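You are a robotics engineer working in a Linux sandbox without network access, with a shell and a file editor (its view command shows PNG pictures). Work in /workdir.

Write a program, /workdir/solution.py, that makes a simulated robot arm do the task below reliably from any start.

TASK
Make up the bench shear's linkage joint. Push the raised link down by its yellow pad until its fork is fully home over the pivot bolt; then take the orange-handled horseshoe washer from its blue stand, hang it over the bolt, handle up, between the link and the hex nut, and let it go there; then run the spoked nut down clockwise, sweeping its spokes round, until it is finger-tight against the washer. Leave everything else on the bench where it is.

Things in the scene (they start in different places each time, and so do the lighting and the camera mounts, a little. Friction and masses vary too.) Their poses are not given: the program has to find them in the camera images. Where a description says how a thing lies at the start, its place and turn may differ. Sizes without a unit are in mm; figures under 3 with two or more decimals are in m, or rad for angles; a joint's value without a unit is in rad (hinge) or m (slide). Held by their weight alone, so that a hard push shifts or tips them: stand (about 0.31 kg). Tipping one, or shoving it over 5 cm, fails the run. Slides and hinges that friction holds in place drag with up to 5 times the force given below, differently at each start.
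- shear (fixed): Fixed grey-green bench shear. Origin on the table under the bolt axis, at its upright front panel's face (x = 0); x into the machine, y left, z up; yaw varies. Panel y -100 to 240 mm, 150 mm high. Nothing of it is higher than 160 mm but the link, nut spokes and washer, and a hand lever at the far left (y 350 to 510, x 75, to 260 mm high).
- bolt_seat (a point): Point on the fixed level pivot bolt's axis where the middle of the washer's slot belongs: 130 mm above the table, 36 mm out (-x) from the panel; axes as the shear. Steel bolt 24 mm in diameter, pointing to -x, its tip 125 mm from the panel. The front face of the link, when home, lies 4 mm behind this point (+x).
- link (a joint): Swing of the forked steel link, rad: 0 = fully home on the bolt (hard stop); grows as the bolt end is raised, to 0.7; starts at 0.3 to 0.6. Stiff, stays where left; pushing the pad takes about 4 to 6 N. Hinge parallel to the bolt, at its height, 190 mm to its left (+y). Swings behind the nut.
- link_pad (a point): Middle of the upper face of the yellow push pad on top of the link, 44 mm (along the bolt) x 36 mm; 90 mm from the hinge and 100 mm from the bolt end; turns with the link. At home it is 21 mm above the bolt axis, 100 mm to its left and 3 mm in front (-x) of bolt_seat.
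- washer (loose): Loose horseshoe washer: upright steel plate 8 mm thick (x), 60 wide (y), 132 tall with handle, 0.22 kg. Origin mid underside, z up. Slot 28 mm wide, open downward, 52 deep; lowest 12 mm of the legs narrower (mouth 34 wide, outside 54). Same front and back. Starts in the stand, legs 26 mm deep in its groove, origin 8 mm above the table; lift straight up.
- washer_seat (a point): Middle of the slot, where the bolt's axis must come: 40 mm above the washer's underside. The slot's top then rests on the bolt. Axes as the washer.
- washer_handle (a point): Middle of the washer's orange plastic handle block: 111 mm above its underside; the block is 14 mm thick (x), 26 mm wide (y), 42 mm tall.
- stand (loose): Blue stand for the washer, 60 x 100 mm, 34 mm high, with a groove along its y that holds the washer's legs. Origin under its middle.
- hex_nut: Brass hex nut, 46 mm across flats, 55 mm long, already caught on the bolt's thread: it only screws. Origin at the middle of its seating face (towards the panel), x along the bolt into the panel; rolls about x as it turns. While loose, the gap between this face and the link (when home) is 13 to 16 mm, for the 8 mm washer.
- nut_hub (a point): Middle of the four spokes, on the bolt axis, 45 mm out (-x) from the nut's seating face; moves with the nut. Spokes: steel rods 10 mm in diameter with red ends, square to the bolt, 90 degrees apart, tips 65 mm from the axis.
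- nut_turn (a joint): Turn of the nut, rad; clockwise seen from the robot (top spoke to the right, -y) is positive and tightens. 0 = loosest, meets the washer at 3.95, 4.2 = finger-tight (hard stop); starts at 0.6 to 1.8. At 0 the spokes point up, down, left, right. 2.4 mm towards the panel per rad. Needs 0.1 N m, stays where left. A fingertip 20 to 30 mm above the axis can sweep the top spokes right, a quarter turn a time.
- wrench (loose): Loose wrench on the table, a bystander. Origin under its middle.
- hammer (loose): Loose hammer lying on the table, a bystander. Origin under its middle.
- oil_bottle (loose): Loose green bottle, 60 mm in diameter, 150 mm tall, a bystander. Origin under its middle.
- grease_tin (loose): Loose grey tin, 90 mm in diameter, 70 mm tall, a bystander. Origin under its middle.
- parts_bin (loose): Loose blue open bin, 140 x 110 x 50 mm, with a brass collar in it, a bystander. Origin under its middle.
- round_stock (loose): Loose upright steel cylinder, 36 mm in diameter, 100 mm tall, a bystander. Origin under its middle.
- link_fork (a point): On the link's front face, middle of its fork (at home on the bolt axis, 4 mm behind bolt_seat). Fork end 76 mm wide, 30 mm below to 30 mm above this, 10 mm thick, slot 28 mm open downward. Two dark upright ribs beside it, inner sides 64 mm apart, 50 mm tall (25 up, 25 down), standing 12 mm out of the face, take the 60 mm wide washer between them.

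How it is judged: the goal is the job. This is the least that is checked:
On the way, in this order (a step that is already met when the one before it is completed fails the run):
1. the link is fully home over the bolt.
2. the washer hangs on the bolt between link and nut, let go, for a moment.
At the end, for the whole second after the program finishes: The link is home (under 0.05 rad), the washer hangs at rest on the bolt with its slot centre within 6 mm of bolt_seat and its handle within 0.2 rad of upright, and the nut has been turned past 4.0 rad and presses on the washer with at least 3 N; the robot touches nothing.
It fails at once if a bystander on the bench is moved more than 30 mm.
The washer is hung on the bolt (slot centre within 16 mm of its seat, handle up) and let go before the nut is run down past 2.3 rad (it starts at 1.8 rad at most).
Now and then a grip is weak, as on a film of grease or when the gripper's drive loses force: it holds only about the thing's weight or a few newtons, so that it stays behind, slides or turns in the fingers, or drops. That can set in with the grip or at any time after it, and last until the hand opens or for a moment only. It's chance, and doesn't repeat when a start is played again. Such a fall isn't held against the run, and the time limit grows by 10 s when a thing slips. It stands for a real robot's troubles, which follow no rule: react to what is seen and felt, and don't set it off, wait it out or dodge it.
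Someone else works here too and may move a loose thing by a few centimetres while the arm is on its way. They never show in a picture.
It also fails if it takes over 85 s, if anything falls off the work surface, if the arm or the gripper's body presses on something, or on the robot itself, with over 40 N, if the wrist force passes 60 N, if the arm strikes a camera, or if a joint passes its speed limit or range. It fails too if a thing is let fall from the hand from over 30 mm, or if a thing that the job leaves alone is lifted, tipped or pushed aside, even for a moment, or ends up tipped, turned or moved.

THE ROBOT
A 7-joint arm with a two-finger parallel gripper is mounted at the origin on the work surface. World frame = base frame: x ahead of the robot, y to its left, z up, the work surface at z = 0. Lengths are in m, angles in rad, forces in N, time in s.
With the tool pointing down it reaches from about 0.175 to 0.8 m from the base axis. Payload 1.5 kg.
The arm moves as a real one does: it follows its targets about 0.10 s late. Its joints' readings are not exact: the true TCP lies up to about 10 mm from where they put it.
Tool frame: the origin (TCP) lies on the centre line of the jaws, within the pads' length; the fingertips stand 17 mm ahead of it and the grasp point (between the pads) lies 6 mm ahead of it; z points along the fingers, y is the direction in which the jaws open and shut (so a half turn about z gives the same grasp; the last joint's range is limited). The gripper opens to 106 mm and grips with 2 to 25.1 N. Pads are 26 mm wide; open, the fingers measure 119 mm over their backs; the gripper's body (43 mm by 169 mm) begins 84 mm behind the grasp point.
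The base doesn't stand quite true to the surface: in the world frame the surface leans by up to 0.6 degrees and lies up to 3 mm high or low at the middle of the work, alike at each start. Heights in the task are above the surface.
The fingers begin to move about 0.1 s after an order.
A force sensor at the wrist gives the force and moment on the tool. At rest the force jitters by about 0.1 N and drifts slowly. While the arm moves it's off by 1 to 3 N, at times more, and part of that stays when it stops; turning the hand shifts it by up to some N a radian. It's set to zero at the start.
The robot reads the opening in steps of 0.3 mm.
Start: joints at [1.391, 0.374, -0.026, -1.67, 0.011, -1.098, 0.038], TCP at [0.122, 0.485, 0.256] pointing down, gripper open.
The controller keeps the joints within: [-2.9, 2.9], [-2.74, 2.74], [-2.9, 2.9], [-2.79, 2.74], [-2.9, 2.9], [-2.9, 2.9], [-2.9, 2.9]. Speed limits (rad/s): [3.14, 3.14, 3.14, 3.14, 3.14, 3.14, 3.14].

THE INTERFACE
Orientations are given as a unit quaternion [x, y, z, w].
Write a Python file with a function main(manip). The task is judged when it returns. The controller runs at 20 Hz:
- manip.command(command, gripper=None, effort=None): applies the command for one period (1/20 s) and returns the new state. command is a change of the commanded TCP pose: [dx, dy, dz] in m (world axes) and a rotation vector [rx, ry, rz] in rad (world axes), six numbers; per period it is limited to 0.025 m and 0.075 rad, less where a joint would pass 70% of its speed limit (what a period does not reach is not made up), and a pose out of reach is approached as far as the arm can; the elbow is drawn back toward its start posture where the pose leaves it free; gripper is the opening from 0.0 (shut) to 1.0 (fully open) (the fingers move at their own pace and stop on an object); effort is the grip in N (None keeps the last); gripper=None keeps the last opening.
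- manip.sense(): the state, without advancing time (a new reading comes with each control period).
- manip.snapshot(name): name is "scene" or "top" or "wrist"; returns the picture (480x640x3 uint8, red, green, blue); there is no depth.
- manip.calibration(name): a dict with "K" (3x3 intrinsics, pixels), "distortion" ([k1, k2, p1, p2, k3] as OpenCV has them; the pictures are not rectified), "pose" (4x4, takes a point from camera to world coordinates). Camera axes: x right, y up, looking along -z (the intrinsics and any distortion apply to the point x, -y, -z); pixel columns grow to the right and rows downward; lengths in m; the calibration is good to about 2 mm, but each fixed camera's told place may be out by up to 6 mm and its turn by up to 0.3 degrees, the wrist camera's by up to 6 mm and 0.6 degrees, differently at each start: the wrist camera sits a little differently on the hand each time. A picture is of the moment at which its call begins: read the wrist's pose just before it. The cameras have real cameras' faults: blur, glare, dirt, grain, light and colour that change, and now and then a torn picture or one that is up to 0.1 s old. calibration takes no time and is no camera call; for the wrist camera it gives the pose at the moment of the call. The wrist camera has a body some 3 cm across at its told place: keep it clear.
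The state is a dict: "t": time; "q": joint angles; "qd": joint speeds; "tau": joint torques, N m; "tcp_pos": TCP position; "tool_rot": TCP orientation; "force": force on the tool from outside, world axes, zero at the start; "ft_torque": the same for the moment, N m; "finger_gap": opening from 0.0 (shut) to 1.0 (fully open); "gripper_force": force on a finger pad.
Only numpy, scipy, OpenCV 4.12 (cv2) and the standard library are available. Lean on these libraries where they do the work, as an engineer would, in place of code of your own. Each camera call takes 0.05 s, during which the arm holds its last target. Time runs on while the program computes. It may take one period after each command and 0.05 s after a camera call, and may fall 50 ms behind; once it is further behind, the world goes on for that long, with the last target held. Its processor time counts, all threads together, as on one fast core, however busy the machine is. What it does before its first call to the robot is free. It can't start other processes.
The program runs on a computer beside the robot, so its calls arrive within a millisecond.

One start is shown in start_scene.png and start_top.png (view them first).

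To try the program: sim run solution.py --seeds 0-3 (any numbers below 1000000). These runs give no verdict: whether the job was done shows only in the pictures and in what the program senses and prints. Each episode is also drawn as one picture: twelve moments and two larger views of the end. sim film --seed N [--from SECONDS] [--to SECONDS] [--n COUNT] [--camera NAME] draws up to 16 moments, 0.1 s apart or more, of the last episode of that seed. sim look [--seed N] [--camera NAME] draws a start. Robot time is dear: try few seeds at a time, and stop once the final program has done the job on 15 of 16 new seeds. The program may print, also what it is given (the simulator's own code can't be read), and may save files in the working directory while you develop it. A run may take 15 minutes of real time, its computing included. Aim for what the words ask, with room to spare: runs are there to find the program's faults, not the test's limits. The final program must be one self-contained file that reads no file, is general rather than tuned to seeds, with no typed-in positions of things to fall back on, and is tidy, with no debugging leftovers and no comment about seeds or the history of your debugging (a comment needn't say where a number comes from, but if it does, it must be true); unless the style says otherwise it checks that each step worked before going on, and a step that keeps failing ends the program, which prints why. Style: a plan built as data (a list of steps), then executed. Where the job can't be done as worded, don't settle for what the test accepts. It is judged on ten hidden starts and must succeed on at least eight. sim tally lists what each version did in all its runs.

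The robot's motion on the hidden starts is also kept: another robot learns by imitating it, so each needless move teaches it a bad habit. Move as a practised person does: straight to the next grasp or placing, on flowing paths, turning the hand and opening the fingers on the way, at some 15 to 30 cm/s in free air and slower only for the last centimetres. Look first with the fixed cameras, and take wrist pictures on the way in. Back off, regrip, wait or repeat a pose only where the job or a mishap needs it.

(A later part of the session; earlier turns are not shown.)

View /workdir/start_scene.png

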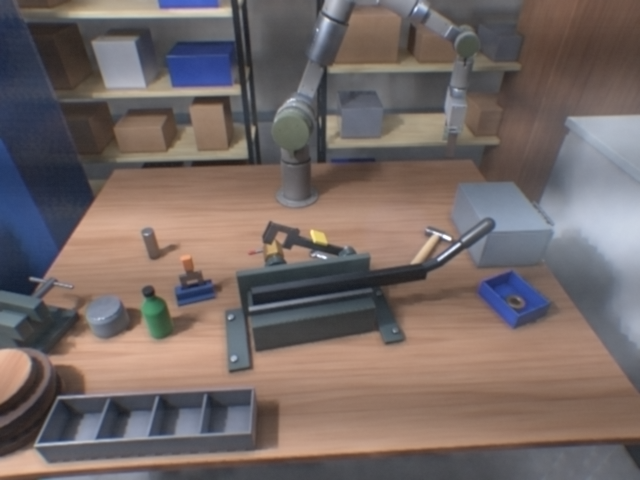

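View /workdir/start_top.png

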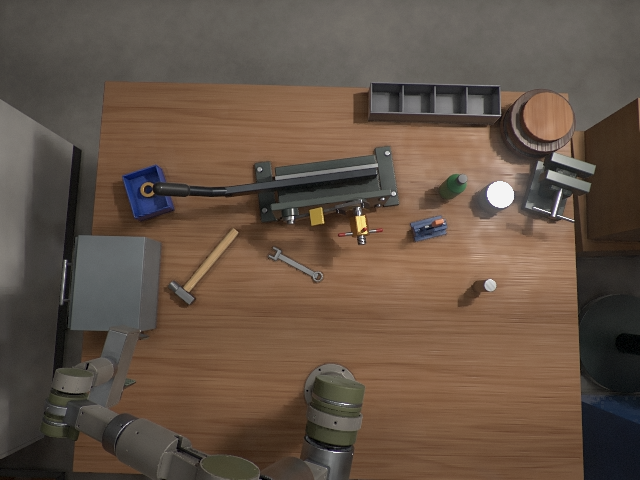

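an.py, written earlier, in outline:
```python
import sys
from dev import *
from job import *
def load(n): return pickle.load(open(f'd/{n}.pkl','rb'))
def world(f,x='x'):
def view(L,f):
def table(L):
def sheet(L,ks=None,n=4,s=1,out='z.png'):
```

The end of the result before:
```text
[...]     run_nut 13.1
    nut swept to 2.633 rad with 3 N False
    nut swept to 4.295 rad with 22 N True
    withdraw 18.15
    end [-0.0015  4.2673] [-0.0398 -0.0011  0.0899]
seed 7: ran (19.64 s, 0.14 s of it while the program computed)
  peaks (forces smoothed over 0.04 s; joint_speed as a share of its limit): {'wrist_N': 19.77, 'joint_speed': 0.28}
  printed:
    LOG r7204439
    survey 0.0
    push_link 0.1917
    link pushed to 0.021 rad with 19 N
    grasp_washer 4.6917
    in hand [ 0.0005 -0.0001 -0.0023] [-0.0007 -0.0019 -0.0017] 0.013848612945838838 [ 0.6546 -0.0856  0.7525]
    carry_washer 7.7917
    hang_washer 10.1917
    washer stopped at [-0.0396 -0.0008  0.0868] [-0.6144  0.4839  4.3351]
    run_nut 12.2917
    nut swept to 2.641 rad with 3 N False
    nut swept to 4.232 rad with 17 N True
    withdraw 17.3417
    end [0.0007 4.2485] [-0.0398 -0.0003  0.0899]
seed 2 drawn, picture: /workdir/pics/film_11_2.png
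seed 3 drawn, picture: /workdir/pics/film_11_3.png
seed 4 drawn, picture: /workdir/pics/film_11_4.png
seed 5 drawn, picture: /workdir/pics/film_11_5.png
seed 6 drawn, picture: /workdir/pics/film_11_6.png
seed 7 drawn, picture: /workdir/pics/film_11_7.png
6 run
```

```bash
cd /workdir; for r in r7195845 r7204439 r7113282; do python3 an.py $r | cut -c1-150; done; python3 - <<'E'
from an import *
I=[]
for r in ['r7113416','r7113458','r7113327','r7113282','r7195845','r7204439']:
    L=load(r);F=[f for f in L['f'] if f['bodies']==['washer']]
    a=[f for f in F if f['holder']=='tool'][-1];b=[f for f in F if f['holder']=='shear']
    row=[]
    for f in (a,b[0],b[-1]):
        v=view(L,f);row.append(draw(v,Edges(v,world(f).poses(v),['washer','nut'],2),2)[280:920,400:800])
    I.append(np.hstack(row))
cv2.imwrite('z.png',np.vstack([np.hstack(I[i:i+2]) for i in (0,2,4)]))
E
```

View /workdir/z.png

```text
0 0.00 shear:0.59 cpu48 v0.00 age0.000 [594.1 -40.2   0.1 173.5  -0.4  -0.4] [0.45 1.2 ]
0 0.00 shear:0.59 cpu44 v0.00 age-0.000 [596.6 -37.2   0.1 177.6  -0.1  -0.5] [0.45 1.2 ]
0 0.00 shear:0.30 cpu43 v0.00 age-0.000 [623.9 -31.7   0.4  76.5   1.1   2.5] [0.45 1.2 ]
0 0.00 shear:0.59 link:0.47 nut:0.61 cpu67 v0.00 age-0.000 [595.9 -37.3   0.4 177.3   1.1  -1.6] [0.59  1.366]
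0 0.00 stand:0.73 washe:0.58 cpu56 v0.00 age-0.000 [ 546.7 -295.8    0.3 -809. ] [0.3 0.2 0.  0.  0.  0.3]
1 0.20 finge:0.80 finge:0.59 cpu32 v0.00 age0.000 [-2.9 -1.9  5.3  2.1  0.5  0.2]
2 2.80 shear:0.42 link:0.45 nut:0.73 cpu69 v0.20 age0.019 [589.2 -45.4   3.7 163.4  -5.3   4.3] [0.584 1.372]
3 3.15 shear:0.35 link:0.53 nut:0.69 cpu48 v0.11 age0.008 [589.9 -47.5   1.8 158.   -4.4   5.8] [0.588 1.368]
4 3.50 shear:0.29 link:0.45 nut:0.65 cpu66 v0.11 age0.009 [590.1 -47.5   1.2 157.5  -3.1   5.6] [0.592 1.398]
5 5.65 shear:0.37 link:0.47 nut:0.39 cpu76 v0.18 age0.004 [589.8 -47.9   0.  156.1  -1.    6.2] [0.    1.401]
6 6.90 stand:0.53 washe:0.42 cpu60 v0.24 age0.006 [ 538.5 -301.     0.7 -819.8] [ 0.4 -0.1  0.  -0.  -7.4  4. ]
7 7.25 stand:0.55 washe:0.54 cpu56 v0.17 age-0.000 [ 538.9 -301.6   -0.7 -825.5] [ 0.4 -0.1  0.  -0.1 -1.   2.9]
8 7.60 stand:0.45 washe:0.43 cpu60 v0.10 age0.021 [ 539.1 -301.3   -1.7 -827.8] [ 0.4 -0.2 -0.  -0.1  1.2  5.5]
9 7.95 stand:0.58 washe:0.41 cpu60 v0.10 age0.001 [ 539.4 -301.1   -2.  -828.7] [ 0.2 -0.2 -0.  -0.1  1.7  6.2]
10 8.10 finge:0.63 finge:0.77 cpu19 v0.02 age0.000 [-3.  -2.2  5.4 -0.4  1.  -0.9]
11 9.05 washe:0.34 cpu30 v0.14 age-0.000 [ 539.2 -301.2   -2.  -828.5] [ 0.   0.  -0.4  1.  -1.4  0.8]
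12 9.40 washe:0.34 cpu29 v0.27 age-0.000 [ 539.1 -301.2   -2.  -828.5] [-0.   0.1 -0.6  1.8 -2.2  1.2]
13 10.35 shear:0.45 link:0.45 nut:0.50 cpu87 v0.20 age0.001 [589.7 -46.3   0.6 155.6   2.6   6.9] [0.    1.398]
13 10.35 washe:0.41 cpu33 v0.20 age0.001 [ 539.1 -301.2   -1.9 -828.8] [-0.   0.2 -0.7  2.1 -2.3  2.2]
14 10.70 shear:0.43 link:0.66 nut:0.47 cpu69 v0.07 age0.020 [589.6 -47.6   0.1 152.5   1.6   6.9] [-0.     1.396]
14 10.70 washe:0.40 cpu32 v0.07 age0.020 [ 539.1 -301.2   -1.9 -829. ] [-0.   0.2 -0.8  2.1 -2.5  2.9]
15 13.55 shear:0.40 link:0.59 nut:0.36 cpu90 v0.12 age-0.011 [589.8 -46.5  -0.5 152.2   1.3   6.6] [-0.001  1.394]
15 13.55 washe:0.56 cpu40 v0.12 age-0.012 [ 539.2 -301.1   -1.9 -829. ] [ 0.3 -1.7 -0.1 -2.6  6.3  1.5]
16 13.90 shear:0.26 link:0.18 nut:0.30 cpu55 v0.20 age-0.001 [589.6 -46.7   0.4 152.1   1.8   7.2] [-0.     1.394]
16 13.90 washe:0.23 cpu39 v0.20 age-0.001 [ 539.2 -301.1   -1.9 -828.8] [ 0.3 -1.9 -0.1 -8.6  7.8  2.6]
17 15.35 shear:0.41 link:0.35 nut:0.41 cpu75 v0.03 age-0.005 [590.  -46.3  -0.3 152.7   2.1   6.9] [-0.001  2.629]
17 15.35 washe:0.39 cpu52 v0.03 age-0.005 [ 539.2 -301.1   -1.9 -829.1] [ 0.3 -1.9 -0.1  7.8  7.3 -0.9]
18 15.70 shear:0.37 link:0.33 nut:0.40 cpu77 v0.17 age-0.004 [589.9 -46.1  -0.3 152.7   2.1   6.6] [-0.001  2.629]
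18 15.70 washe:0.31 cpu31 v0.17 age-0.005 [ 539.2 -301.1   -1.9 -829.1] [ 0.3 -2.  -0.1  8.9  7.4 -2.6]
19 16.05 shear:0.37 link:0.34 nut:0.42 cpu88 v0.21 age0.021 [589.8 -46.1  -0.2 153.    1.8   6.5] [-0.001  2.628]
19 16.05 washe:0.24 cpu34 v0.21 age0.021 [ 539.2 -301.1   -1.9 -829. ] [ 0.3 -2.1 -0.2 11.8  6.9 -1.9]
20 19.00 shear:0.45 link:0.38 nut:0.47 cpu84 v0.02 age-0.001 [589.8 -46.1  -0.2 153.    2.1   6.5] [-0.001  4.267]
20 19.00 washe:0.11 cpu34 v0.02 age-0.001 [ 539.2 -301.1   -1.9 -829. ] [ 0.3 -2.1 -0.1  9.6  7.2 -2.5]
0 0.00 shear:0.70 cpu40 v0.00 age-0.000 [630.5   9.8  -0.3 154.1   0.1  -1.2] [0.45 1.2 ]
0 0.00 shear:0.70 cpu48 v0.00 age-0.000 [628.    6.8  -0.2 149.9  -0.5  -0.9] [0.45 1.2 ]
0 0.00 shear:0.41 cpu49 v0.00 age-0.000 [631.3   7.8  -0.8 197.9  -1.6   1.6] [0.45 1.2 ]
0 0.00 shear:0.70 link:0.63 nut:0.69 cpu68 v0.00 age0.000 [630.7   9.7  -0.5 155.    1.3  -1.7] [0.434 1.226]
0 0.00 stand:0.76 washe:0.61 cpu48 v0.00 age0.000 [ 436.4 -117.4   -0.6   87.7] [-0.3  0.2 -0.   0.  -3.6  1.3]
1 0.19 finge:0.89 finge:0.53 cpu37 v0.00 age-0.000 [ 0.7 -0.9  2.9  2.9 -0.   0.4]
2 2.79 shear:0.51 link:0.45 nut:0.55 cpu64 v0.21 age0.034 [625.5   0.1  -3.2 139.6  -1.7   7.1] [0.446 1.223]
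3 3.14 shear:0.44 link:0.55 nut:0.63 cpu60 v0.13 age-0.008 [624.5   0.5  -3.1 138.8   0.6   9.5] [0.451 1.247]
4 3.49 shear:0.43 link:0.53 nut:0.40 cpu69 v0.11 age0.025 [624.5   1.7  -3.  138.9   0.2   9.7] [0.446 1.252]
5 5.24 shear:0.48 link:0.50 nut:0.42 cpu48 v0.18 age-0.001 [624.4   1.9  -2.5 138.5  -0.5   9.2] [0.001 1.253]
6 5.59 shear:0.20 link:0.29 nut:0.32 cpu64 v0.27 age0.000 [624.    2.1  -2.6 137.    0.    8.9] [0.    1.252]
7 5.94 stand:0.61 washe:0.52 cpu60 v0.25 age0.009 [ 428.7 -120.2   -4.9   54.2] [ 0.2 -0.1 -0.   0.  -3.   0.2]
8 6.29 stand:0.69 washe:0.60 cpu40 v0.20 age-0.009 [ 427.9 -120.4   -3.8   54.9] [ 0.4 -0.3 -0.  -0.1 -1.9  0.5]
9 6.64 stand:0.73 washe:0.74 cpu52 v0.16 age-0.001 [ 429.2 -118.3   -2.9   57.3] [ 0.4 -0.3 -0.  -0.   0.  -0.9]
10 6.99 stand:0.69 washe:0.66 cpu60 v0.10 age0.031 [ 429.5 -118.2   -3.6   58.4] [ 0.4 -0.2 -0.  -0.   0.6 -1.2]
11 7.34 finge:0.69 finge:0.68 cpu28 v0.04 age-0.000 [ 1.2 -1.1  2.8  2.4 -2.8  1.7]
12 8.29 washe:0.61 cpu30 v0.14 age-0.000 [ 429.4 -118.5   -3.4   57.4] [ 0.   0.  -0.2 -1.1 -1.6  0.4]
13 8.64 washe:0.61 cpu20 v0.26 age-0.000 [ 429.4 -118.5   -3.4   57.4] [ 0.   0.1 -0.4 -1.5 -1.8  0.4]
14 8.99 washe:0.59 cpu28 v0.19 age0.000 [ 429.4 -118.5   -3.4   57.4] [-0.   0.2 -0.6 -2.1 -1.7  0.4]
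15 9.34 shear:0.23 link:0.58 nut:0.28 cpu77 v0.26 age0.034 [624.8   1.9  -1.6 136.9  -1.6   9.4] [0.001 1.252]
15 9.34 washe:0.50 cpu20 v0.26 age-0.000 [ 429.4 -118.5   -3.4   57.5] [-0.   0.3 -0.8 -1.8 -2.   0.3]
16 9.69 shear:0.48 link:0.61 nut:0.61 cpu56 v0.09 age0.003 [623.8   2.3  -2.5 135.9  -0.6   8.8] [0.    1.252]
16 9.69 washe:0.52 cpu20 v0.09 age0.003 [ 429.4 -118.5   -3.3   57.4] [-0.   0.5 -1.  -0.8 -2.2  0.2]
17 10.04 shear:0.48 link:0.61 nut:0.60 cpu80 v0.07 age-0.000 [624.    2.5  -2.8 135.   -0.2   9.2] [0.    1.251]
17 10.04 washe:0.55 cpu18 v0.07 age-0.000 [ 429.4 -118.5   -3.3   57.5] [-0.   0.6 -1.2 -1.4 -2.3 -0. ]
18 12.74 shear:0.48 link:0.60 nut:0.55 cpu70 v0.13 age-0.002 [624.2   2.2  -2.7 135.3  -0.7   9.1] [0.    1.252]
18 12.74 washe:0.56 cpu52 v0.13 age-0.003 [ 429.5 -118.6   -3.3   57.5] [ 0.3 -1.2 -0.1  7.7  4.3 -1.8]
19 13.09 shear:0.34 link:0.45 nut:0.51 cpu79 v0.15 age0.000 [624.2   2.3  -2.9 134.6  -0.4   9. ] [0.    1.251]
19 13.09 washe:0.05 cpu50 v0.15 age0.000 [ 429.5 -118.5   -3.3   57.4] [ 0.3 -1.2 -0.1  5.7  4.7 -1. ]
20 14.69 shear:0.41 link:0.45 nut:0.45 cpu71 v0.02 age0.000 [624.7   2.7  -3.2 134.6   0.4   9. ] [0.    2.709]
20 14.69 washe:0.23 cpu53 v0.02 age-0.000 [ 429.5 -118.5   -3.3   57.4] [ 0.3 -1.1 -0.   8.3  2.9 -0.3]
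21 15.04 shear:0.31 link:0.38 nut:0.37 cpu49 v0.17 age0.034 [624.7   2.9  -3.1 134.4   0.4   9. ] [0.    2.718]
21 15.04 washe:0.25 cpu35 v0.17 age0.035 [ 429.5 -118.5   -3.3   57.4] [ 0.2 -1.1 -0.  13.1  6.5  3.2]
22 15.39 shear:0.32 link:0.42 nut:0.48 cpu106 v0.20 age-0.006 [624.5   2.7  -3.5 134.6   0.3   8.6] [0.001 2.716]
22 15.39 washe:0.24 cpu55 v0.20 age-0.006 [ 429.5 -118.5   -3.3   57.5] [ 0.3 -1.1 -0.1 13.   4.1  4.1]
23 18.19 shear:0.50 link:0.50 nut:0.53 cpu87 v0.02 age-0.000 [624.4   2.8  -3.5 134.4   0.4   8.5] [0.001 4.248]
23 18.19 washe:0.19 cpu31 v0.02 age-0.000 [ 429.5 -118.5   -3.3   57.4] [ 0.2 -1.1 -0.1  6.1  5.9  2.3]
0 0.00 shear:0.37 cpu40 v0.00 age-0.000 [639.8 138.5   0.2  92.4   0.5  -1.7] [0.45 1.2 ]
0 0.00 shear:0.71 cpu40 v0.00 age-0.000 [638.6 137.1   0.2 154.9  -0.6   0.2] [0.45 1.2 ]
0 0.00 shear:0.70 cpu48 v0.00 age-0.000 [640.4 137.6   0.1 157.8  -0.6   0. ] [0.45 1.2 ]
0 0.00 shear:0.71 link:0.63 nut:0.77 cpu71 v0.00 age0.000 [638.6 137.3   0.1 155.1  -2.2   0.2] [0.303 1.042]
0 0.00 stand:0.71 washe:0.58 cpu48 v0.00 age0.000 [ 538.5 -345.    -0.   970.8] [-0.2  0.   0.   0.   7.1 -2.3]
1 0.12 finge:0.62 finge:0.82 cpu55 v0.00 age-0.000 [-2.2  3.6  0.5 -1.1 -1.2 -3.7]
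2 2.67 shear:0.39 link:0.28 nut:0.29 cpu77 v0.21 age0.033 [637.8 127.4  -5.3 144.4  -4.5  -0.7] [0.302 1.046]
3 3.02 shear:0.51 link:0.61 nut:0.66 cpu90 v0.12 age0.005 [635.7 126.7   0.2 140.7  -5.9   4.4] [0.31  1.051]
4 3.37 shear:0.46 link:0.55 nut:0.64 cpu44 v0.09 age-0.005 [635.8 126.3  -0.8 141.3  -5.4   5.3] [0.311 1.051]
5 5.07 shear:0.57 link:0.56 nut:0.53 cpu74 v0.19 age0.059 [635.8 126.8   0.1 142.1  -6.2   5.3] [0.    1.052]
6 5.42 shear:0.26 link:0.31 nut:0.48 cpu67 v0.27 age0.003 [635.9 127.4  -1.6 142.3  -3.7   5.9] [0.    1.053]
7 5.77 shear:0.48 link:0.43 nut:0.48 cpu55 v0.26 age-0.008 [636.2 126.5  -2.1 141.7  -3.5   5.8] [0.001 1.053]
8 6.12 shear:0.53 link:0.40 nut:0.37 cpu75 v0.26 age-0.011 [636.2 126.8  -2.  141.8  -3.7   6.1] [0.001 1.053]
9 6.47 shear:0.49 link:0.12 nut:0.00 cpu39 v0.26 age-0.010 [636.1 126.7  -1.6 142.   -4.1   6.8] [0.001 1.053]
10 6.82 stand:0.48 washe:0.39 cpu61 v0.26 age0.005 [ 529.4 -351.5   -2.1  967.4] [ 0.2 -0.1 -0.  -0.1  7.2 -2.4]
11 7.17 stand:0.57 washe:0.37 cpu58 v0.29 age-0.003 [ 529.9 -353.2   -2.   969.6] [ 0.3 -0.3 -0.   0.   7.3 -2.4]
12 7.52 stand:0.60 washe:0.56 cpu45 v0.16 age-0.004 [ 530.2 -351.7   -2.2  969.5] [ 0.1 -0.3 -0.  -0.   5.4 -1.6]
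13 7.87 stand:0.63 washe:0.53 cpu56 v0.13 age0.007 [ 530.6 -351.    -2.1  970. ] [ 0.1 -0.2 -0.  -0.   4.8 -0.6]
14 8.22 stand:0.61 washe:0.48 cpu24 v0.09 age0.007 [ 530.9 -350.8   -2.2  970.5] [ 0.  -0.2 -0.  -0.1  3.8  0.5]
15 8.42 finge:0.69 finge:0.43 cpu34 v0.02 age-0.000 [-2.3  3.4  0.4 -2.9 -1.2 -5.4]
16 9.37 washe:0.46 cpu28 v0.14 age-0.000 [ 530.9 -351.    -1.9  971. ] [ 0.  -0.1 -0.2 -0.9 -1.3  0.7]
17 9.72 washe:0.39 cpu31 v0.27 age-0.000 [ 530.9 -351.    -1.9  971.1] [-0.  -0.1 -0.2 -1.7 -1.4  0.8]
18 10.07 washe:0.46 cpu36 v0.27 age-0.000 [ 530.9 -351.    -1.9  971. ] [-0.   0.  -0.4 -1.4 -1.5  1.1]
19 10.42 washe:0.48 cpu30 v0.27 age0.000 [ 530.9 -351.    -1.9  971. ] [-0.   0.  -0.5 -1.5 -1.6  1.4]
20 10.77 washe:0.47 cpu20 v0.26 age-0.000 [ 530.9 -351.    -1.9  970.9] [-0.   0.  -0.7 -1.3 -1.7  1.6]
21 11.12 washe:0.38 cpu36 v0.26 age-0.000 [ 530.9 -351.    -1.8  970.9] [-0.   0.  -0.9 -1.2 -1.9  1.7]
22 11.47 shear:0.52 link:0.39 nut:0.32 cpu84 v0.19 age0.021 [636.5 125.1  -3.3 137.7  -4.2   7.6] [0.001 1.053]
22 11.47 washe:0.38 cpu32 v0.19 age0.021 [ 530.8 -351.    -1.8  970.9] [-0.1 -0.  -1.2 -1.3 -2.   1.8]
23 11.82 shear:0.52 link:0.56 nut:0.57 cpu78 v0.08 age0.018 [636.4 127.1  -3.6 137.3  -4.4   7.3] [0.001 1.054]
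23 11.82 washe:0.37 cpu31 v0.08 age0.018 [ 530.8 -351.    -1.8  971.2] [-0.1 -0.  -1.3 -1.5 -1.9  1.9]
24 14.62 shear:0.41 link:0.37 nut:0.52 cpu88 v0.12 age0.000 [636.2 127.7  -3.5 138.5  -4.    7.3] [0.    1.054]
24 14.62 washe:0.49 cpu52 v0.12 age0.000 [ 530.8 -351.    -1.8  971.2] [  0.1  -1.2  -0.1 -13.9   3.6   1.9]
25 14.97 shear:0.39 link:0.39 nut:0.45 cpu79 v0.14 age-0.000 [636.1 127.5  -3.1 138.2  -3.7   7.2] [0.001 1.055]
25 14.97 washe:0.07 cpu51 v0.14 age-0.001 [ 530.8 -351.    -1.8  971.4] [  0.3  -1.2  -0.  -14.5   4.2   0.7]
26 16.72 shear:0.32 link:0.37 nut:0.65 cpu59 v0.02 age-0.004 [636.6 128.4  -3.3 138.4  -3.    6.8] [0.   2.65]
26 16.72 washe:0.27 cpu40 v0.02 age-0.005 [ 530.7 -351.    -1.8  971.3] [ 0.1 -1.1 -0.2 -3.9  5.   1.2]
27 17.07 shear:0.34 link:0.44 nut:0.44 cpu85 v0.17 age-0.000 [636.7 128.5  -3.4 138.4  -2.7   6.5] [0.    2.649]
27 17.07 washe:0.22 cpu39 v0.17 age-0.000 [ 530.7 -351.    -1.8  971.3] [-0.  -1.1 -0.2 -0.5  6.   5.9]
28 17.42 shear:0.36 link:0.27 nut:0.39 cpu53 v0.21 age-0.001 [636.5 128.5  -3.  138.6  -2.4   6.1] [0.    2.655]
28 17.42 washe:0.31 cpu36 v0.21 age0.018 [ 530.8 -351.    -1.8  971.4] [-0.  -1.1 -0.2 -3.7  5.1  4.3]
29 20.22 shear:0.50 link:0.48 nut:0.55 cpu62 v0.03 age0.001 [636.6 128.3  -3.4 138.3  -2.6   6.2] [0.    4.163]
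29 20.22 washe:0.21 cpu43 v0.03 age0.001 [ 530.8 -351.    -1.8  971.5] [-0.  -1.  -0.2 -4.6  4.9  4.7]
```

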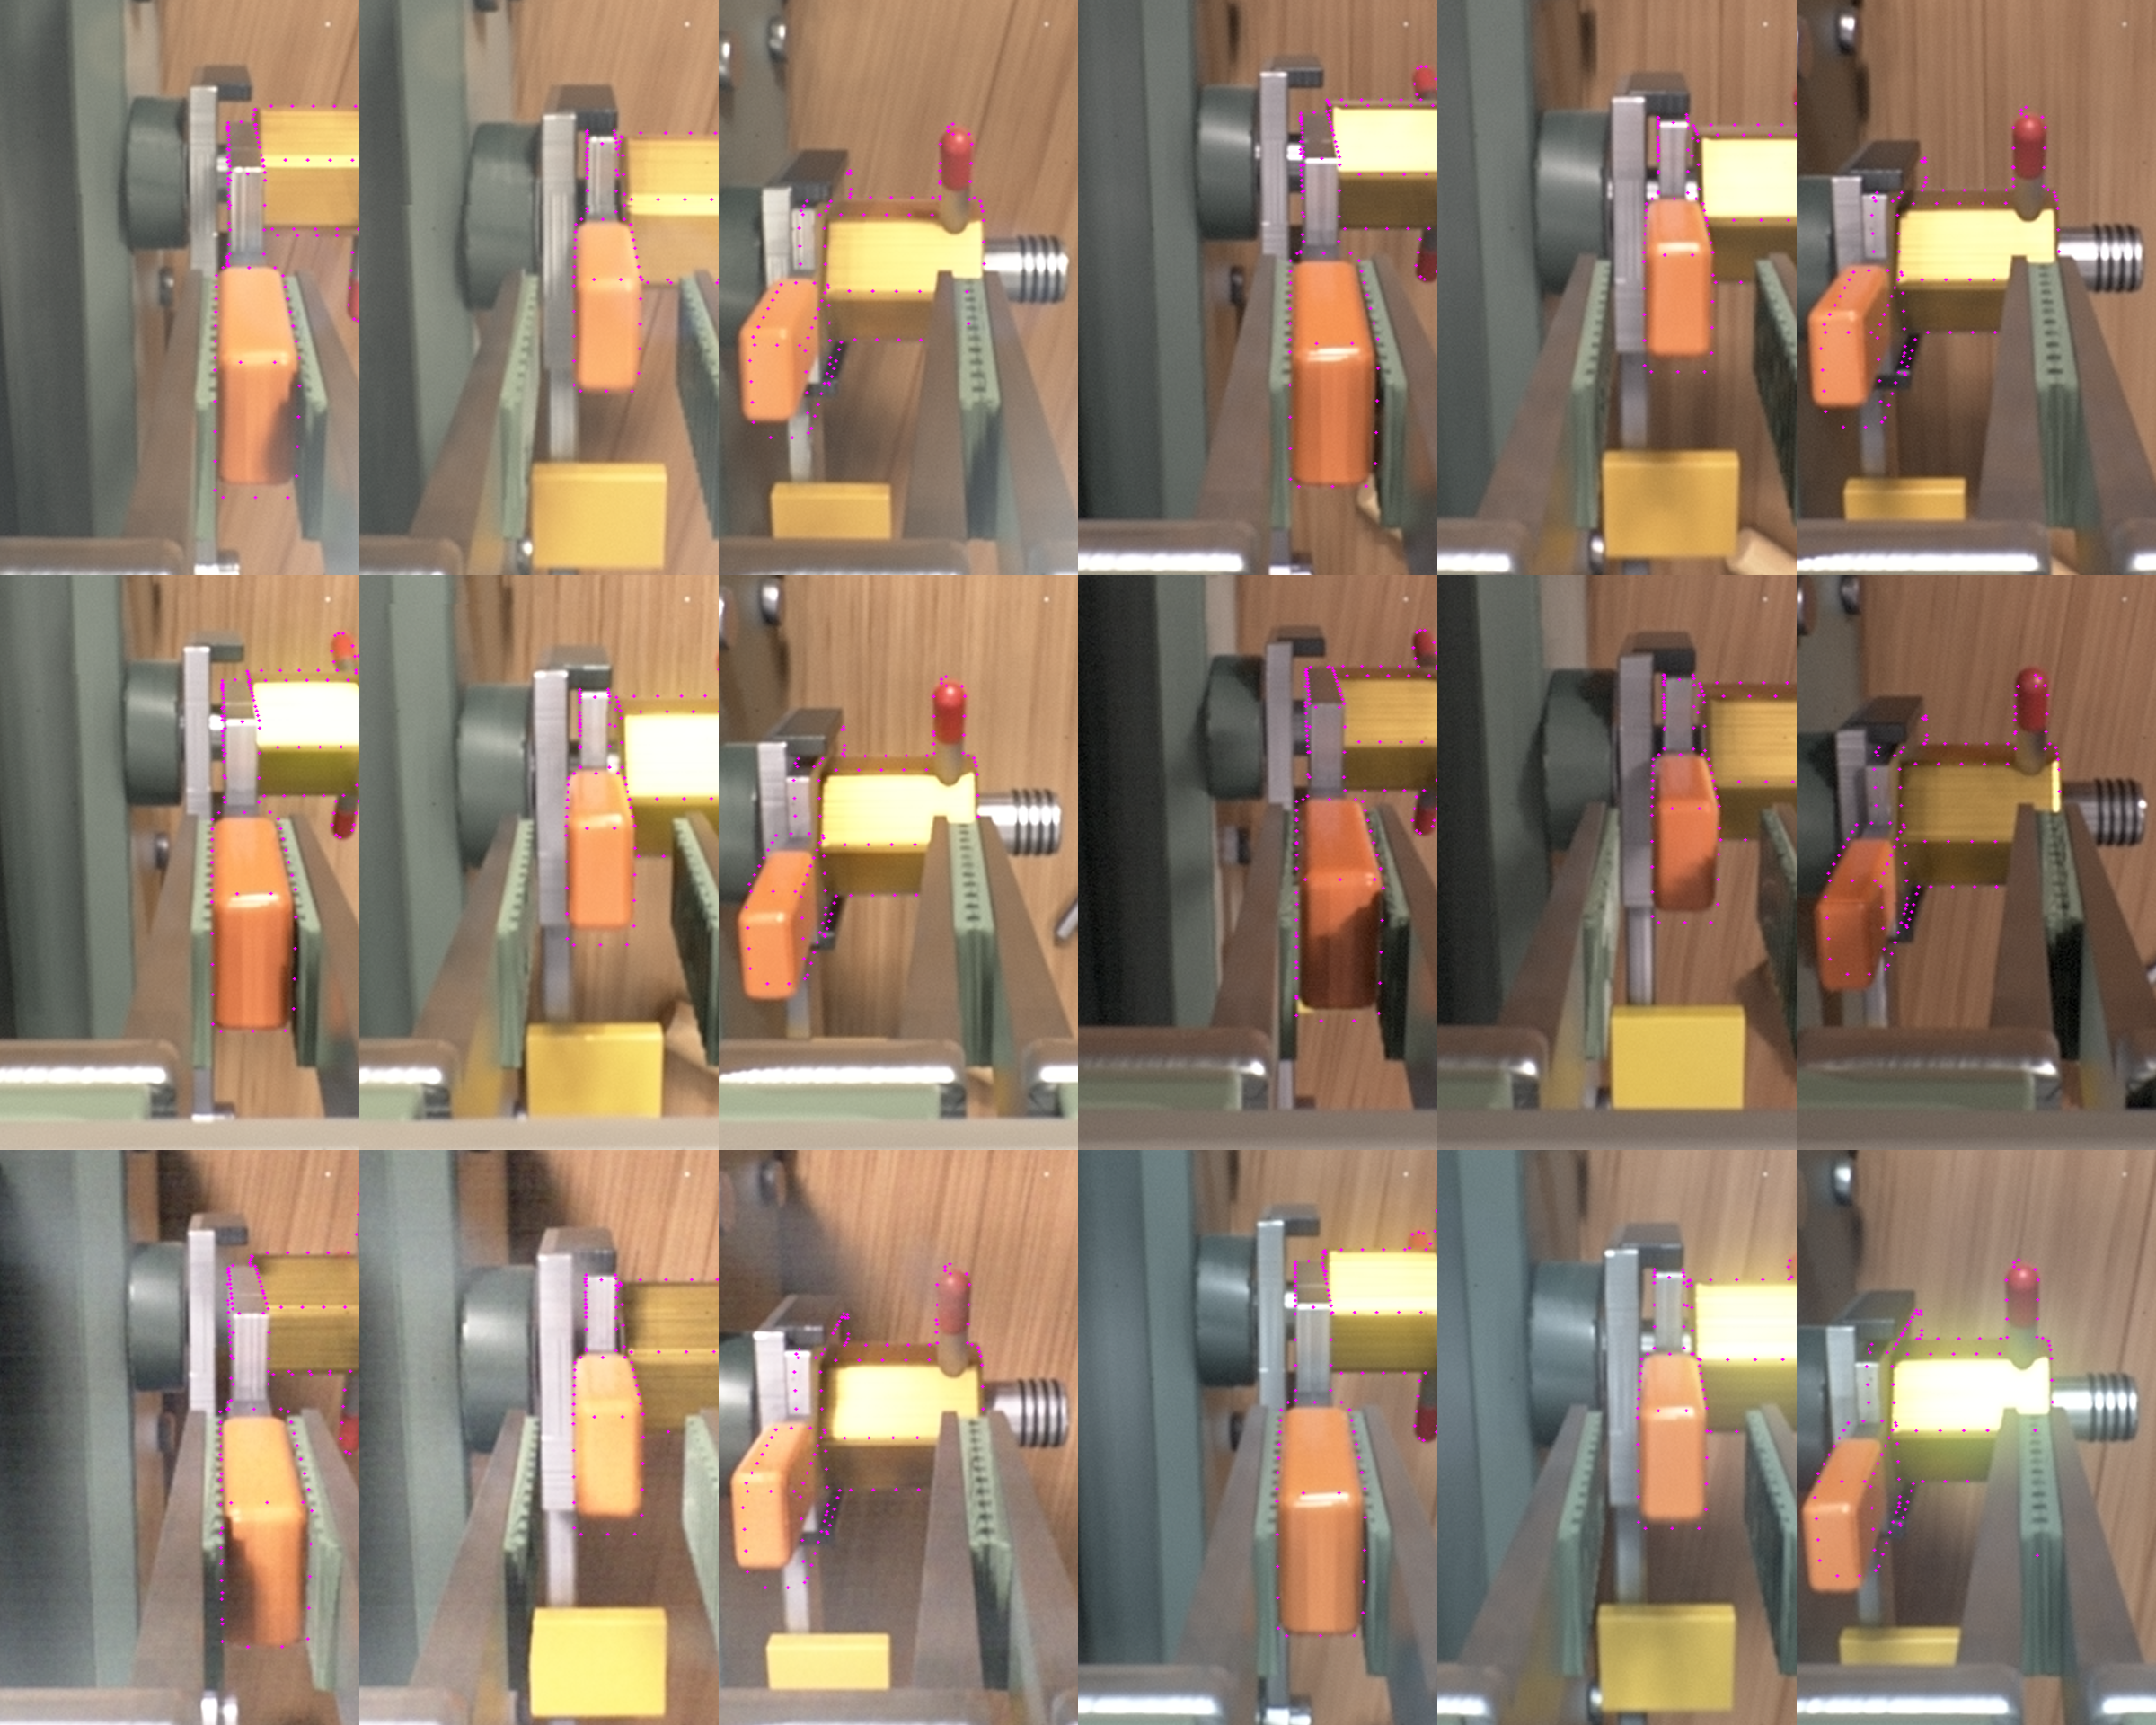

